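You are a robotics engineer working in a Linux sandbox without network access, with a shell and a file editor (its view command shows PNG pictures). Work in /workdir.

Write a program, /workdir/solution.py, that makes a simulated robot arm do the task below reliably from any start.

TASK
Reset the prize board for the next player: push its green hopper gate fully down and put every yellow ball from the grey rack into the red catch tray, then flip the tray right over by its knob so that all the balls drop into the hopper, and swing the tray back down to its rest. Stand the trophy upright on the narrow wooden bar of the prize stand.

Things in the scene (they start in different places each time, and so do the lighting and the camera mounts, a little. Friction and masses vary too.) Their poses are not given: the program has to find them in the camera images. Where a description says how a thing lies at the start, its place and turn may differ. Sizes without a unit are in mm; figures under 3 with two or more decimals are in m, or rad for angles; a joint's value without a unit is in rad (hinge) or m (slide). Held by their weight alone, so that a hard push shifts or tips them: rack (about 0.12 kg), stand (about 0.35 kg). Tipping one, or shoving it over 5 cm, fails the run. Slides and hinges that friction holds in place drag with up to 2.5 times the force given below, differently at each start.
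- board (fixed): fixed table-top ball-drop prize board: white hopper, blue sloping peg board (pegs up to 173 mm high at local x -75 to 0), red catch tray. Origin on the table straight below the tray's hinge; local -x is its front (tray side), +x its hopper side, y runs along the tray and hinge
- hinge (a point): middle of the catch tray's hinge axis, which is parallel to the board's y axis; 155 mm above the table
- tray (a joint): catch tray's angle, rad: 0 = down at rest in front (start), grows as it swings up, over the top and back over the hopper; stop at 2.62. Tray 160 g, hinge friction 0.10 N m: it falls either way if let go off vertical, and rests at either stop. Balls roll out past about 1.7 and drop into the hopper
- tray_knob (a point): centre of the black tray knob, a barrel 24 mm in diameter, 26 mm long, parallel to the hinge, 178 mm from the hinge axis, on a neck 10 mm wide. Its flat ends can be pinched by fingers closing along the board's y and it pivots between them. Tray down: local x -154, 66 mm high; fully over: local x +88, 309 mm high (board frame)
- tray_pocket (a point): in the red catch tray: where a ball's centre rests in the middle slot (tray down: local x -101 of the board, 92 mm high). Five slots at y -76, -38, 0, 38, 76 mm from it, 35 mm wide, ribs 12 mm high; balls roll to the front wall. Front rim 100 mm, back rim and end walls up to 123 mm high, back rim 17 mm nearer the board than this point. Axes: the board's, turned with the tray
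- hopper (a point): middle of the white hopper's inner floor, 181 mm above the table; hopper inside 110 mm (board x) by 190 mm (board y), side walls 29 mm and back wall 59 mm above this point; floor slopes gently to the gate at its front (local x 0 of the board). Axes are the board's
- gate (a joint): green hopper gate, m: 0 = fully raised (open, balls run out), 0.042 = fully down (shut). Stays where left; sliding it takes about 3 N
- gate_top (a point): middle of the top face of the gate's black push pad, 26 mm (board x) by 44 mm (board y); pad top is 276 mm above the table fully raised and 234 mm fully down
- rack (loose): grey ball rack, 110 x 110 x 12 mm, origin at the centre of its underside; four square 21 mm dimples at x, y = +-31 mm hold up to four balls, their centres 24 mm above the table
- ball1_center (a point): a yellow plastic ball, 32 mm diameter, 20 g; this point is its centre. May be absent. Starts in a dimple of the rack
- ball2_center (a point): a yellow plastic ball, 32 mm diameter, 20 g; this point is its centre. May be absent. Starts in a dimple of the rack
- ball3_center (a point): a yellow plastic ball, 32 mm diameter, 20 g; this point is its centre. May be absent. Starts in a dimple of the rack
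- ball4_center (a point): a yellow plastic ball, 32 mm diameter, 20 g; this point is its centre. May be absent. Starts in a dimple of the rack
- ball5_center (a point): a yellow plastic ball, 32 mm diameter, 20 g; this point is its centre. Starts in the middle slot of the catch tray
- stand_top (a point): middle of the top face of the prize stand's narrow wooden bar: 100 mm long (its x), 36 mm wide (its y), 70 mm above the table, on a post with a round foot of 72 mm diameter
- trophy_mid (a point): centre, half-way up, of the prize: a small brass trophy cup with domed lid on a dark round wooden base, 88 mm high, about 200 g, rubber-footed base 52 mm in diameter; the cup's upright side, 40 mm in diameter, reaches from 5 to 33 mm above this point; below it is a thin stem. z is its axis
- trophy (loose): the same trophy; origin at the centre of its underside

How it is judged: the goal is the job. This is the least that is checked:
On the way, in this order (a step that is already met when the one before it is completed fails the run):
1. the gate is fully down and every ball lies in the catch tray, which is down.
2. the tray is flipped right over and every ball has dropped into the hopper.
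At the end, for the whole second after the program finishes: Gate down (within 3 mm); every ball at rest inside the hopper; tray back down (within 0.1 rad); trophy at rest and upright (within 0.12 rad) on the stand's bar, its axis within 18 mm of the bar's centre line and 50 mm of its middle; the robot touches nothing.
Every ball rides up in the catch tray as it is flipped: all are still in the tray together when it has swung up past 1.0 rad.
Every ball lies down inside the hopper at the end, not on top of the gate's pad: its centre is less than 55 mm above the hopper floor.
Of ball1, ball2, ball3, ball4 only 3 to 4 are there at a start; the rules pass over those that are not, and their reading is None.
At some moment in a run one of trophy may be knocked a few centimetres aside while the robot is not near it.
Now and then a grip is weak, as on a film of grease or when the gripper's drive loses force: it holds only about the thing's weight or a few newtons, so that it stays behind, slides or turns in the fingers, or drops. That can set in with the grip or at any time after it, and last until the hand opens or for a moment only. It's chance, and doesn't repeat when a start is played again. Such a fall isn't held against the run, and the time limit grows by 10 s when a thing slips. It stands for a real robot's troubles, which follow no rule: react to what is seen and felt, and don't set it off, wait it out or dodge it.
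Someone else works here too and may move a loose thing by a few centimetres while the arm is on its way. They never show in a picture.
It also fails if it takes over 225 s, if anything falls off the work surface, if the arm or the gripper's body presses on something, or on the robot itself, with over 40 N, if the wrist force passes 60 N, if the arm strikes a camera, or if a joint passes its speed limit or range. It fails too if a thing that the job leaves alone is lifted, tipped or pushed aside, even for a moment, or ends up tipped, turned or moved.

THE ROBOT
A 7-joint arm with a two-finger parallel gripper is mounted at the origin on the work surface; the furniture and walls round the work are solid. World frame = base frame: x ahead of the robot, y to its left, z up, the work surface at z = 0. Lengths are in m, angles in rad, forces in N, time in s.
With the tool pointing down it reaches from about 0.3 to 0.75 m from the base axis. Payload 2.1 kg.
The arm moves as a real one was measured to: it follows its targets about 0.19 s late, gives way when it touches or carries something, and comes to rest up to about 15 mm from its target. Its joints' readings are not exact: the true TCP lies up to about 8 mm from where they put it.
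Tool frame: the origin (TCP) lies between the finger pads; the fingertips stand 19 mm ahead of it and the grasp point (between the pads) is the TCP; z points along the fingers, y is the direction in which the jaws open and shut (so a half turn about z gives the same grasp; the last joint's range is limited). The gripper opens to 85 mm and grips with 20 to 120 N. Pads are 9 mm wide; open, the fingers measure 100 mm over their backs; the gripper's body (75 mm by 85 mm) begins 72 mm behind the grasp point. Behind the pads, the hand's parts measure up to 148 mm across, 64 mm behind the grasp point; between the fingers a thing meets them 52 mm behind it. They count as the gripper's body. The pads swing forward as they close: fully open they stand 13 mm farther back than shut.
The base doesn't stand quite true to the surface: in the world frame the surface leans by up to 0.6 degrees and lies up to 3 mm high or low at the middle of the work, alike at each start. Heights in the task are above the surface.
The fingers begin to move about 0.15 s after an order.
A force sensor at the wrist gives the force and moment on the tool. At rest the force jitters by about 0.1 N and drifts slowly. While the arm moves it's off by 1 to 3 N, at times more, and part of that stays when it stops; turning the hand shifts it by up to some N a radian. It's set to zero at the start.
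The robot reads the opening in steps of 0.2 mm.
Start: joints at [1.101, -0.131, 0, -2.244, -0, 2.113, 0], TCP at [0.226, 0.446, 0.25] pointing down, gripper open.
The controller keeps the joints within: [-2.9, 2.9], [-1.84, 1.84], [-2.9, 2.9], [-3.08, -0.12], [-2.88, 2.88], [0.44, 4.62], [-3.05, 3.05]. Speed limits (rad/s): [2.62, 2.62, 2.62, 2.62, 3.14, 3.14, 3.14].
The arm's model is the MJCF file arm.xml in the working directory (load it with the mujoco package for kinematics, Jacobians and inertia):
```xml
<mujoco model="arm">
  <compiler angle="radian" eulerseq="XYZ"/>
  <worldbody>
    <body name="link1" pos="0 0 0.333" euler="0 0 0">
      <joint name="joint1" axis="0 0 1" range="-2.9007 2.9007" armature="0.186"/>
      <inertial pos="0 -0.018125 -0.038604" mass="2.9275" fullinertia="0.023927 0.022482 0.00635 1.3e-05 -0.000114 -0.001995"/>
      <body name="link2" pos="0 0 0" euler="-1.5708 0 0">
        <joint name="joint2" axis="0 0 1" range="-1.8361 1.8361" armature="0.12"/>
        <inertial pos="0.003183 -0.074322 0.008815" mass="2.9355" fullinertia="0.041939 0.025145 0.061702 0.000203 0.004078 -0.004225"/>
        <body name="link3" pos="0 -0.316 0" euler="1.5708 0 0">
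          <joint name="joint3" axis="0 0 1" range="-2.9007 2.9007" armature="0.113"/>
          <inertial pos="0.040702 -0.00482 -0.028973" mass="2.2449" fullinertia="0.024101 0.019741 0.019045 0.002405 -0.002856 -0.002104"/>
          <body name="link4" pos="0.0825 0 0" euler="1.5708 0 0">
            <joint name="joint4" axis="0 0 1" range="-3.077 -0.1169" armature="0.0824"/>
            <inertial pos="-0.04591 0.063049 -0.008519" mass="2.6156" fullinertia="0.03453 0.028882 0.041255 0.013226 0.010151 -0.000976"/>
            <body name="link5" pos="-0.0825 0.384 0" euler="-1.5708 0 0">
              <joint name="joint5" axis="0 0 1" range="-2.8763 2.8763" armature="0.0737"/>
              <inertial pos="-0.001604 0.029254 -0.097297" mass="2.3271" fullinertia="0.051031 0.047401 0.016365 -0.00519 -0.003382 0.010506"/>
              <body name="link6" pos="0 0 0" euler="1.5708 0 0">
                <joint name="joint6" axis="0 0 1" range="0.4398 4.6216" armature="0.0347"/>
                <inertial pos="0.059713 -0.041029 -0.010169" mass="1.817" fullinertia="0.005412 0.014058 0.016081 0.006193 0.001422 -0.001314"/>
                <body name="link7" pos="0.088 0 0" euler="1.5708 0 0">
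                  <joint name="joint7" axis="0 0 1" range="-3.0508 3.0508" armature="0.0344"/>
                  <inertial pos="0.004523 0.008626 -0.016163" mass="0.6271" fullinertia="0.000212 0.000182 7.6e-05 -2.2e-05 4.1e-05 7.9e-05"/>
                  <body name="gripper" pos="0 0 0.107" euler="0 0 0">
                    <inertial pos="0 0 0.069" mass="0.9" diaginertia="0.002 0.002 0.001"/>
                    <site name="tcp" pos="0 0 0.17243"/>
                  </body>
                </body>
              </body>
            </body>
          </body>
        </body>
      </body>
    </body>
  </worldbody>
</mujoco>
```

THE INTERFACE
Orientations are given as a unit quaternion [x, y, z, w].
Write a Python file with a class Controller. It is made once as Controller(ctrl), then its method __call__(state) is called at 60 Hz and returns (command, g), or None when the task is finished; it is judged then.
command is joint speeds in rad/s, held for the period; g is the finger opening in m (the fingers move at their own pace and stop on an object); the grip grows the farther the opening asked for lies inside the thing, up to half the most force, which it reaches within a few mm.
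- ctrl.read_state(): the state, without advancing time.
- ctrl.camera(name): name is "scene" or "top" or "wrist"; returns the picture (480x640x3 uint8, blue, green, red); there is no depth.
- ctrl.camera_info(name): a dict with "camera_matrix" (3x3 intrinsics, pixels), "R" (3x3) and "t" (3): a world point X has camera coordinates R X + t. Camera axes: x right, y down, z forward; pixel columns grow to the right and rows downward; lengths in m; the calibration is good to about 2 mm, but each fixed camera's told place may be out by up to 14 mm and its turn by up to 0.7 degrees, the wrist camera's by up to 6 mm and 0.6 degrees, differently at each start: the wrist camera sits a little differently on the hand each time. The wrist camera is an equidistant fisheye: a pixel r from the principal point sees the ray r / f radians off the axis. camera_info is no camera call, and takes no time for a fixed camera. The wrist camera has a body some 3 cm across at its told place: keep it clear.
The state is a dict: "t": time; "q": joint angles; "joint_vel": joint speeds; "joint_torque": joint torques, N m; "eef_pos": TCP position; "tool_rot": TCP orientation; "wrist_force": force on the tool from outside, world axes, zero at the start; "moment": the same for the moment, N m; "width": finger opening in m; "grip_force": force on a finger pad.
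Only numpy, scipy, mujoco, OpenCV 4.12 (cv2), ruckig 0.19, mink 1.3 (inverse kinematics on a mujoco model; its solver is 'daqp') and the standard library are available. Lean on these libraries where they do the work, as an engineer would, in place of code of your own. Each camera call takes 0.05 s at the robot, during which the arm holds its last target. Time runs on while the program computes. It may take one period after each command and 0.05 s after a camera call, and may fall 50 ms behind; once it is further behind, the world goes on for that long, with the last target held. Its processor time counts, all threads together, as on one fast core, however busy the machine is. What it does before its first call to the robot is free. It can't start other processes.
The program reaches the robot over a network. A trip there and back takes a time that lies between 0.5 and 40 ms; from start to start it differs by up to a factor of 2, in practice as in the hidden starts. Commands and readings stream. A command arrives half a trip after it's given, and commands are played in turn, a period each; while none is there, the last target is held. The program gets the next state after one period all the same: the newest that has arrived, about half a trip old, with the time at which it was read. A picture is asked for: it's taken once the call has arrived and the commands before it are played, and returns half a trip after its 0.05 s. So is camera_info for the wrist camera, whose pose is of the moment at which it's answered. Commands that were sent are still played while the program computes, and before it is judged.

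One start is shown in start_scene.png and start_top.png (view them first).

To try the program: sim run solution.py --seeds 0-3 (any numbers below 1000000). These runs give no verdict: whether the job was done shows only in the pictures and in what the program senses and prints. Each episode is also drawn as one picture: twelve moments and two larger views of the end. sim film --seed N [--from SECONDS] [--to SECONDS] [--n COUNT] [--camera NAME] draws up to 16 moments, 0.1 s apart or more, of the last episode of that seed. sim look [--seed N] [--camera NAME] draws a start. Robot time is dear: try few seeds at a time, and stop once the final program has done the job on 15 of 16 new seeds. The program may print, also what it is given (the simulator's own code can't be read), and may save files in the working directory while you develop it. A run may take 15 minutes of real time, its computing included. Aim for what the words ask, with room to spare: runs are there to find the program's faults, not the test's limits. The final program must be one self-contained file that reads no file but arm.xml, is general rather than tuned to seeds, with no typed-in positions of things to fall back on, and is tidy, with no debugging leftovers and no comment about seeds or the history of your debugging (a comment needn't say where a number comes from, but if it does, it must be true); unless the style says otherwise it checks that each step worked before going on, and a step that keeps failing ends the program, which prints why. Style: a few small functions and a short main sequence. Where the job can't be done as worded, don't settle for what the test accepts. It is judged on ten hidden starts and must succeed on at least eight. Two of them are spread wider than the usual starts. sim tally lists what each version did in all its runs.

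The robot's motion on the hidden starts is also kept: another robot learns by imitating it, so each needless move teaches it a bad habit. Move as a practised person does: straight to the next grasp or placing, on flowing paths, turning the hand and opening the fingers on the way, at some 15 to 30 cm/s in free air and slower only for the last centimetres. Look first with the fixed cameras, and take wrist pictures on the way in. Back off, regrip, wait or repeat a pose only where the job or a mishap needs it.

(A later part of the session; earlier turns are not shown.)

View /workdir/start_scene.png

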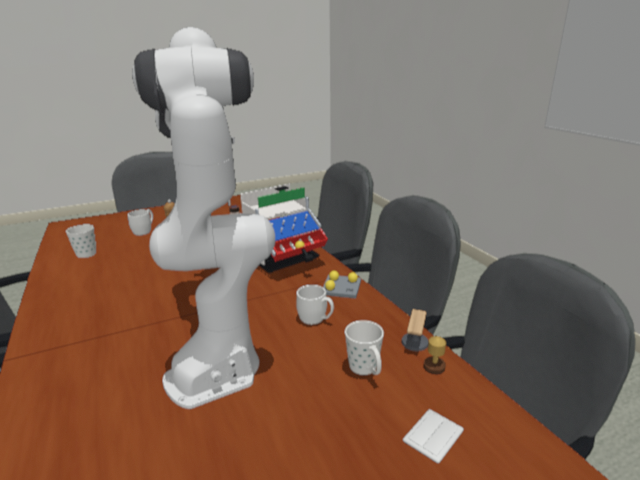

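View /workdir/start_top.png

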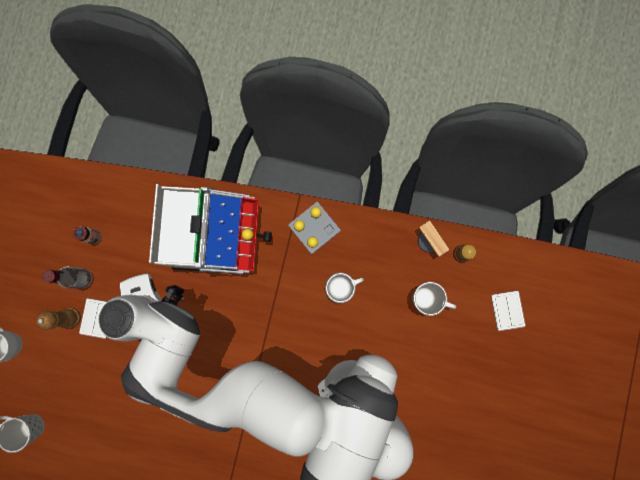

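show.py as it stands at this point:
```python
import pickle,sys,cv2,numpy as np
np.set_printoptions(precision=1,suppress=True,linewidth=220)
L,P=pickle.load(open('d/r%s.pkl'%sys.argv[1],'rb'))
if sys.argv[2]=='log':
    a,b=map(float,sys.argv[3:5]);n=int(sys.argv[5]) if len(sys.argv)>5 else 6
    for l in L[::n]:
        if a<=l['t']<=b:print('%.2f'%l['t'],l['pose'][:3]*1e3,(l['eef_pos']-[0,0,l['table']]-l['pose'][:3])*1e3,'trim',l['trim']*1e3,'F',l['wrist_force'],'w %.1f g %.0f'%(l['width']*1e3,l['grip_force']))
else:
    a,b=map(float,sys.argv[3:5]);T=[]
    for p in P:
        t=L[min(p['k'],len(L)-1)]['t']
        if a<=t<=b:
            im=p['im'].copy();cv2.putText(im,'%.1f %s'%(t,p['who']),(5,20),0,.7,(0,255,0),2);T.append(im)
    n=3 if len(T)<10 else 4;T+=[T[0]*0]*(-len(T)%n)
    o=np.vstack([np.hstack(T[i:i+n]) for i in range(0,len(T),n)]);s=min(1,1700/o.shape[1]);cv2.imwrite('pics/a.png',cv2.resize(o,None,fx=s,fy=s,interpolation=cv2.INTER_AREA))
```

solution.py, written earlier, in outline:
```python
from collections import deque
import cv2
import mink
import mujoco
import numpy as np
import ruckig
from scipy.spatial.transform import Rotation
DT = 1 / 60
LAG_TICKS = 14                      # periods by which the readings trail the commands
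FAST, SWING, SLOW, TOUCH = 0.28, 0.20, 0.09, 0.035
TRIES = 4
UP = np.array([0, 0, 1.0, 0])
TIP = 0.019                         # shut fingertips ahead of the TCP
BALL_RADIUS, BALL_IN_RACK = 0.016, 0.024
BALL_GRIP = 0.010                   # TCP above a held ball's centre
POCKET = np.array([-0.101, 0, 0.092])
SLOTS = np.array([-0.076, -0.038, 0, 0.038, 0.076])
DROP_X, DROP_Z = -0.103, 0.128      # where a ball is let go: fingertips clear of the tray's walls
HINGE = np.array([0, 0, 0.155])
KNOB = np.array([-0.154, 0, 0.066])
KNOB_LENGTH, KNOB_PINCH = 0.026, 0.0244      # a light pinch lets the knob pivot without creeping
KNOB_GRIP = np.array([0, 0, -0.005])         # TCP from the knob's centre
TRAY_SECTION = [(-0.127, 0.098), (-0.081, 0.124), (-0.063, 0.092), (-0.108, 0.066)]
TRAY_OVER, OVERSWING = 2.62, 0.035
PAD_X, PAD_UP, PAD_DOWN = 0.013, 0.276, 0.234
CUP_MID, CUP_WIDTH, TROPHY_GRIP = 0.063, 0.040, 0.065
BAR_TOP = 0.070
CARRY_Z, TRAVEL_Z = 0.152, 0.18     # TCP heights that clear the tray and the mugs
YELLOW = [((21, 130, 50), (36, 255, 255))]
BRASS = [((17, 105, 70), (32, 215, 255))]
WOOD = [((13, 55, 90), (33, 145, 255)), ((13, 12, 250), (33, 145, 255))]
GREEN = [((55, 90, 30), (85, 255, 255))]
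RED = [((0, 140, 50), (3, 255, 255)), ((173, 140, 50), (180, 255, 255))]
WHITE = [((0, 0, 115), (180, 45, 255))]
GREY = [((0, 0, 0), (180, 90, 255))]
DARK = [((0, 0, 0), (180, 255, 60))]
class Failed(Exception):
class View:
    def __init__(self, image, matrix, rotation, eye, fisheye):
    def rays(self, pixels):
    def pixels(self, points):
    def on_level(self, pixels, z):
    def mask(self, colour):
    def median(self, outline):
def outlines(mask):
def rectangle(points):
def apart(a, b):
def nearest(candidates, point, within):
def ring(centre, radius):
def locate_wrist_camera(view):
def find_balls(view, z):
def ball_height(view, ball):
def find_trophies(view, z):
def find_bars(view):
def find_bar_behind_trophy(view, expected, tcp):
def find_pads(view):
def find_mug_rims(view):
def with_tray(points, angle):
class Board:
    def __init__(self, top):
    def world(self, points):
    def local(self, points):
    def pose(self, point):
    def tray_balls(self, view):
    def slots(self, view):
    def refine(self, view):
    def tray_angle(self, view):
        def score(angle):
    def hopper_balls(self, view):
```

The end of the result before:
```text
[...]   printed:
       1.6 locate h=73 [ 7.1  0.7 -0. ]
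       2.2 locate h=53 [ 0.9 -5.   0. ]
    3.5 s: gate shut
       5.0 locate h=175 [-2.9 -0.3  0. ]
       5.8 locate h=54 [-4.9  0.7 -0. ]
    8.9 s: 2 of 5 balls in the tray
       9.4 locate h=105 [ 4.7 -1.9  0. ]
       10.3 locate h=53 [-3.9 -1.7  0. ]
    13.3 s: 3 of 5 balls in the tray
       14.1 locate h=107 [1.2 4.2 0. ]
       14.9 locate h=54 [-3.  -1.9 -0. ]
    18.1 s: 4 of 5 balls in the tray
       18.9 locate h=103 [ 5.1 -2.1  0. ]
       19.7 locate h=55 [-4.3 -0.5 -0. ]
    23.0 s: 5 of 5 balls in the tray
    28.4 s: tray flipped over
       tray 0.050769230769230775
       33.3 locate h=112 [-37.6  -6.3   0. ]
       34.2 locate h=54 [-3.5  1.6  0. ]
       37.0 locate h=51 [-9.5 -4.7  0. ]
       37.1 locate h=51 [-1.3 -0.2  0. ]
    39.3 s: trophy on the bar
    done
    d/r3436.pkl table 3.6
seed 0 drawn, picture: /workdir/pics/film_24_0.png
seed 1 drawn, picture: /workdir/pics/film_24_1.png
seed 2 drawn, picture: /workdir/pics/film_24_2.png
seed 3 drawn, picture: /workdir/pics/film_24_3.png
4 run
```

```bash
cd /workdir; python - <<'E'
from solution import *
import pickle,glob,time
T=[]
for f,ks in (('6055',(-5,-3,-1)),('9082',(-5,-3,-1)),('3436',(-4,-2,-1))):
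    L,P=pickle.load(open('d/r%s.pkl'%f,'rb'));row=[]
    for k in ks:
        v=View(P[k]['im'],*P[k]['a']);im=P[k]['im'].copy();tcp=L[P[k]['k']-1]['eef_pos']-[0,0,.0035]
        if k==-1 or k==-2:
            trophy = [ring(tcp + [0, 0, z], 0.030) for z in (0.02, -TROPHY_GRIP - 0.01)]
            cv2.polylines(im,[cv2.convexHull(np.int32(v.pixels(np.vstack(trophy))))],True,(255,0,0))
            cv2.polylines(im,outlines(v.mask(WOOD)),True,(0,255,0))
        row.append(im)
    T.append(np.hstack(row))
cv2.imwrite('pics/a.png',np.vstack(T))
E
python show.py 3436 log 36.5 40 4;python show.py 3436 log 2 4.2 5
```

View /workdir/pics/a.png

```text
36.51 [ 360.7 -190.4  200. ] [20.9 57.4 -4.3] trim [ 0.1  0.1 -0. ] F [ 0.6 -0.8 -2.9] w 37.6 g 61
36.58 [ 355.4 -208.2  200. ] [19.  56.7 -4.9] trim [ 0.1  0.1 -0. ] F [-1.1  0.1 -2.1] w 37.6 g 61
36.64 [ 350.2 -226.   200. ] [16.2 56.5 -5.6] trim [ 0.1  0.1 -0. ] F [-1.3  0.4 -2.4] w 37.6 g 61
36.71 [ 345.  -243.8  200. ] [13.7 56.8 -6.1] trim [ 0.   0.1 -0. ] F [-0.5  0.2 -2.4] w 37.6 g 61
36.77 [ 339.7 -261.6  200. ] [11.9 57.5 -6.1] trim [ 0.  0. -0.] F [-1.1 -0.5 -2.9] w 37.6 g 61
36.84 [ 334.5 -279.3  200. ] [10.8 58.4 -5.7] trim [ 0.  0. -0.] F [-1.9 -0.4 -2.4] w 37.6 g 61
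36.91 [ 329.5 -296.3  200. ] [10.  58.5 -5.1] trim [ 0.  0. -0.] F [-0.5 -0.1 -1.7] w 37.6 g 61
36.98 [ 325.2 -310.8  200. ] [ 8.8 56.2 -4.5] trim [ 0.  0. -0.] F [ 0.2 -0.  -2.6] w 37.6 g 61
37.04 [ 322.  -321.7  200. ] [ 6.7 50.2 -4. ] trim [ 0.  0. -0.] F [-0.2 -0.8 -2.6] w 37.6 g 61
37.22 [ 319.3 -329.   199.3] [-1.7 20.9 -3.6] trim [ 0.  0. -0.] F [-0.4 -1.2 -2.9] w 37.6 g 61
37.28 [ 315.5 -333.5  196. ] [ 0.3 18.  -1.3] trim [ 0.  0. -0.] F [ 0.  -0.8 -2.5] w 37.6 g 61
37.35 [ 311.7 -336.   190.1] [ 3.2 15.7  3.5] trim [ 0.  0. -0.] F [ 0.8 -0.3 -1.7] w 37.6 g 61
37.42 [ 309.  -337.4  184. ] [ 4.7 13.7  8. ] trim [ 0.  0. -0.] F [ 0.9 -0.2 -1.7] w 37.6 g 61
37.48 [ 307.8 -338.   178.1] [ 3.6 11.7 11.2] trim [ 0.  0. -0.] F [ 0.8 -0.1 -2. ] w 37.6 g 61
37.55 [ 307.8 -338.   172.2] [ 1.5  9.1 13.7] trim [ 0.  0. -0.] F [ 0.6 -0.4 -2.3] w 37.6 g 61
37.62 [ 307.8 -338.   166.3] [-0.1  6.5 15.4] trim [ 0.5 -0.9 -0. ] F [ 0.2 -0.7 -2.4] w 37.6 g 61
37.68 [ 307.8 -338.   160.4] [-1.   4.7 16.2] trim [ 0.8 -1.7 -0. ] F [ 0.4 -0.4 -2. ] w 37.6 g 61
37.75 [ 307.8 -338.   154.6] [-1.3  3.7 16.4] trim [ 1.  -2.2 -0. ] F [ 0.5  0.  -2.6] w 37.6 g 61
37.82 [ 307.8 -338.   148.7] [-1.   3.2 16.2] trim [ 1.  -2.2 -0. ] F [ 0.2 -0.2 -2. ] w 37.6 g 61
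37.88 [ 307.8 -338.   143.4] [-0.7  2.8 15.3] trim [ 1.  -2.2 -0. ] F [ 0.2  0.1 -2.6] w 37.6 g 61
37.95 [ 307.8 -338.   140.2] [-0.4  2.5 12.3] trim [ 1.  -2.2 -0. ] F [ 0.4  0.4 -3. ] w 37.6 g 61
38.02 [ 307.8 -338.   137.8] [-0.3  2.3  8.7] trim [ 1.  -2.2 -0. ] F [ 1.  -0.6 -2.2] w 37.6 g 61
38.08 [ 307.8 -338.   135.5] [-0.4  2.3  5.6] trim [ 1.  -2.2 -0. ] F [ 0.6 -0.2 -3. ] w 37.6 g 61
38.15 [ 307.8 -338.   133.1] [-0.4  2.3  3.7] trim [ 1.  -2.2 -0. ] F [ 0.2  0.1 -3. ] w 37.6 g 61
38.22 [ 307.8 -338.   130.8] [0.4 1.6 4.8] trim [ 1.  -2.2 -0. ] F [ 0.5 -0.5  0.1] w 37.6 g 61
38.28 [ 307.8 -338.   129.7] [0.8 1.3 5.7] trim [ 1.  -2.2 -0. ] F [-1.1  1.3  4.1] w 37.6 g 62
38.35 [ 307.8 -338.   130.5] [0.9 1.3 4.9] trim [ 1.  -2.2 -0. ] F [-1.5  1.9  4.7] w 37.6 g 62
38.42 [ 307.8 -338.   132.5] [0.9 1.2 2.9] trim [ 1.  -2.2 -0. ] F [-1.3  1.9  4.5] w 37.6 g 62
38.48 [ 307.8 -338.   134.6] [1.  1.1 0.1] trim [ 1.  -2.2 -0. ] F [0.1 0.2 0. ] w 46.1 g 0
38.55 [ 307.8 -338.   135.4] [ 1.1  1.  -1.5] trim [ 1.  -2.2 -0. ] F [ 0.4 -0.3  0.3] w 55.9 g 0
38.62 [ 307.8 -338.   135.5] [ 1.1  1.  -1.8] trim [ 0.9 -2.3 -0.2] F [ 0.2 -0.4  0.1] w 65.3 g 0
38.68 [ 307.8 -338.   136.4] [ 1.2  0.9 -2.7] trim [ 0.7 -2.5 -0.4] F [-0.1 -0.  -0.1] w 66.0 g 0
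38.75 [ 307.8 -338.   139.8] [ 1.2  0.9 -6.1] trim [ 0.5 -2.6 -0.2] F [ 0.1  0.1 -0.2] w 66.0 g 0
38.82 [ 307.8 -338.   146.8] [  1.2   0.9 -13.2] trim [ 0.3 -2.8  0. ] F [ 0.1  0.  -0. ] w 66.0 g 0
38.88 [ 307.8 -338.   156.8] [  1.2   0.8 -23. ] trim [ 0.1 -2.9  0. ] F [-0.1 -0.3 -0.1] w 66.0 g 0
38.95 [ 307.8 -338.   168. ] [  1.7   0.2 -33. ] trim [-0.1 -3.   0. ] F [-0.8 -0.  -0.7] w 66.0 g 0
39.02 [ 307.8 -338.   178.9] [  2.6  -1.  -40.1] trim [-0.5 -2.9  0. ] F [ 0.2 -0.1 -1.1] w 66.0 g 0
39.08 [ 307.8 -338.   187.6] [  3.2  -1.9 -42.3] trim [-1.  -2.7  0. ] F [ 0.  -0.6 -0.4] w 66.0 g 0
39.15 [ 307.8 -338.   192.8] [  3.8  -2.9 -38.2] trim [-1.6 -2.2  0. ] F [ 0.6 -1.2 -0.2] w 66.0 g 0
39.22 [ 307.8 -338.   194.7] [  4.2  -3.7 -29.5] trim [-2.3 -1.7  0. ] F [1.3 0.1 0.1] w 66.0 g 0
39.28 [ 307.8 -338.   195. ] [  4.4  -4.1 -19.6] trim [-3. -1.  0.] F [ 0.9 -0.2  0. ] w 66.0 g 0
2.08 [416.  276.  332.6] [-5.4 -4.4 24. ] trim [0.6 0.8 0. ] F [-0.6 -0.1  0.8] w 0.0 g 0
2.16 [416.  276.  325.1] [-2.4 -3.2 23.3] trim [1.2 1.6 0. ] F [-0.6 -0.1  0.2] w 0.0 g 0
2.30 [416.2 275.2 317.8] [-0.6  0.4 14.5] trim [1.3 1.8 0. ] F [ 0.8 -0.2 -0.9] w 0.0 g 0
2.38 [416.6 272.7 310.4] [-0.5  3.9 14.7] trim [1.3 1.7 0. ] F [-0.6  0.8  0.3] w 0.0 g 0
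2.47 [416.9 271.1 303.1] [-0.4  5.8 15.9] trim [1.3 1.6 0. ] F [-0.4  0.3  0. ] w 0.0 g 0
2.55 [416.9 271.  295.7] [-0.2  5.2 17.3] trim [1.3 1.6 0. ] F [-0.8 -0.   0.3] w 0.0 g 0
2.63 [416.9 271.  288.7] [ 0.   3.9 17.7] trim [1.3 1.6 0. ] F [ 0.7  0.2 -0.8] w 0.0 g 0
2.72 [416.9 271.  282.8] [ 0.1  2.7 16.8] trim [1.3 1.6 0. ] F [ 0.1  0.2 -0.4] w 0.0 g 0
2.80 [416.9 271.  276.9] [-0.1  2.  15.7] trim [1.3 1.6 0. ] F [-0.  -0.6 -0.7] w 0.0 g 0
2.88 [416.9 271.  271.1] [-0.   2.  16.1] trim [1.3 1.6 0. ] F [-1.2 -0.9  3.7] w -0.0 g 2
2.97 [416.9 271.  265.3] [-0.1  2.  18.7] trim [1.3 1.6 0. ] F [-0.8 -0.7  3.8] w -0.0 g 2
3.05 [416.9 271.  259.5] [-0.1  2.  21.3] trim [1.3 1.6 0. ] F [-1.4 -0.7  4.5] w -0.0 g 2
3.13 [416.9 271.  253.7] [-0.1  2.  23. ] trim [1.3 1.6 0. ] F [-1.6 -0.1  4.5] w -0.0 g 2
3.22 [416.9 271.  247.8] [-0.1  2.  23.8] trim [1.3 1.6 0. ] F [-1.3 -0.9  4.9] w -0.0 g 2
3.30 [416.9 271.  242. ] [-0.1  2.  23.8] trim [1.3 1.6 0. ] F [-1.  -0.2  4.3] w -0.0 g 2
3.38 [416.9 271.  236.2] [-0.1  2.1 23.5] trim [1.3 1.6 0. ] F [-1.8 -0.5  4.4] w -0.0 g 2
3.47 [416.9 271.  230.4] [ 0.2  2.2 26.5] trim [1.3 1.6 0. ] F [-1.7 -0.2  4.4] w -0.0 g 1
3.55 [416.9 271.  223.3] [ 0.4  2.3 29.7] trim [1.3 1.6 0. ] F [-4.9 -2.9 16.1] w -0.0 g 8
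3.63 [416.9 271.  224.8] [ 0.4  2.3 28.1] trim [1.3 1.6 0. ] F [-5.3 -3.5 18.8] w -0.0 g 10
3.72 [416.9 271.  230.9] [ 0.3  2.3 22.1] trim [1.3 1.6 0. ] F [-5.4 -3.1 18.3] w -0.0 g 9
3.80 [416.9 271.  241.8] [ 0.3  2.3 11.2] trim [1.3 1.6 0. ] F [-4.5 -2.6 15.6] w -0.0 g 8
3.88 [416.9 271.  254.4] [ 0.3  2.3 -1.2] trim [1.3 1.6 0. ] F [-3.7 -1.8 10.2] w -0.0 g 5
3.97 [416.9 270.9 265.3] [  0.3   2.4 -11.9] trim [1.3 1.6 0. ] F [-2.9 -0.8  4.4] w -0.0 g 2
4.05 [417.2 268.8 270.8] [  0.2   4.6 -16.9] trim [1.3 1.6 0. ] F [-0.5 -0.1 -0.4] w -0.0 g 0
4.13 [418.  262.  270.1] [  0.2  11.9 -14.2] trim [1.3 1.6 0. ] F [-0.   0.1 -0.8] w 0.0 g 0
```

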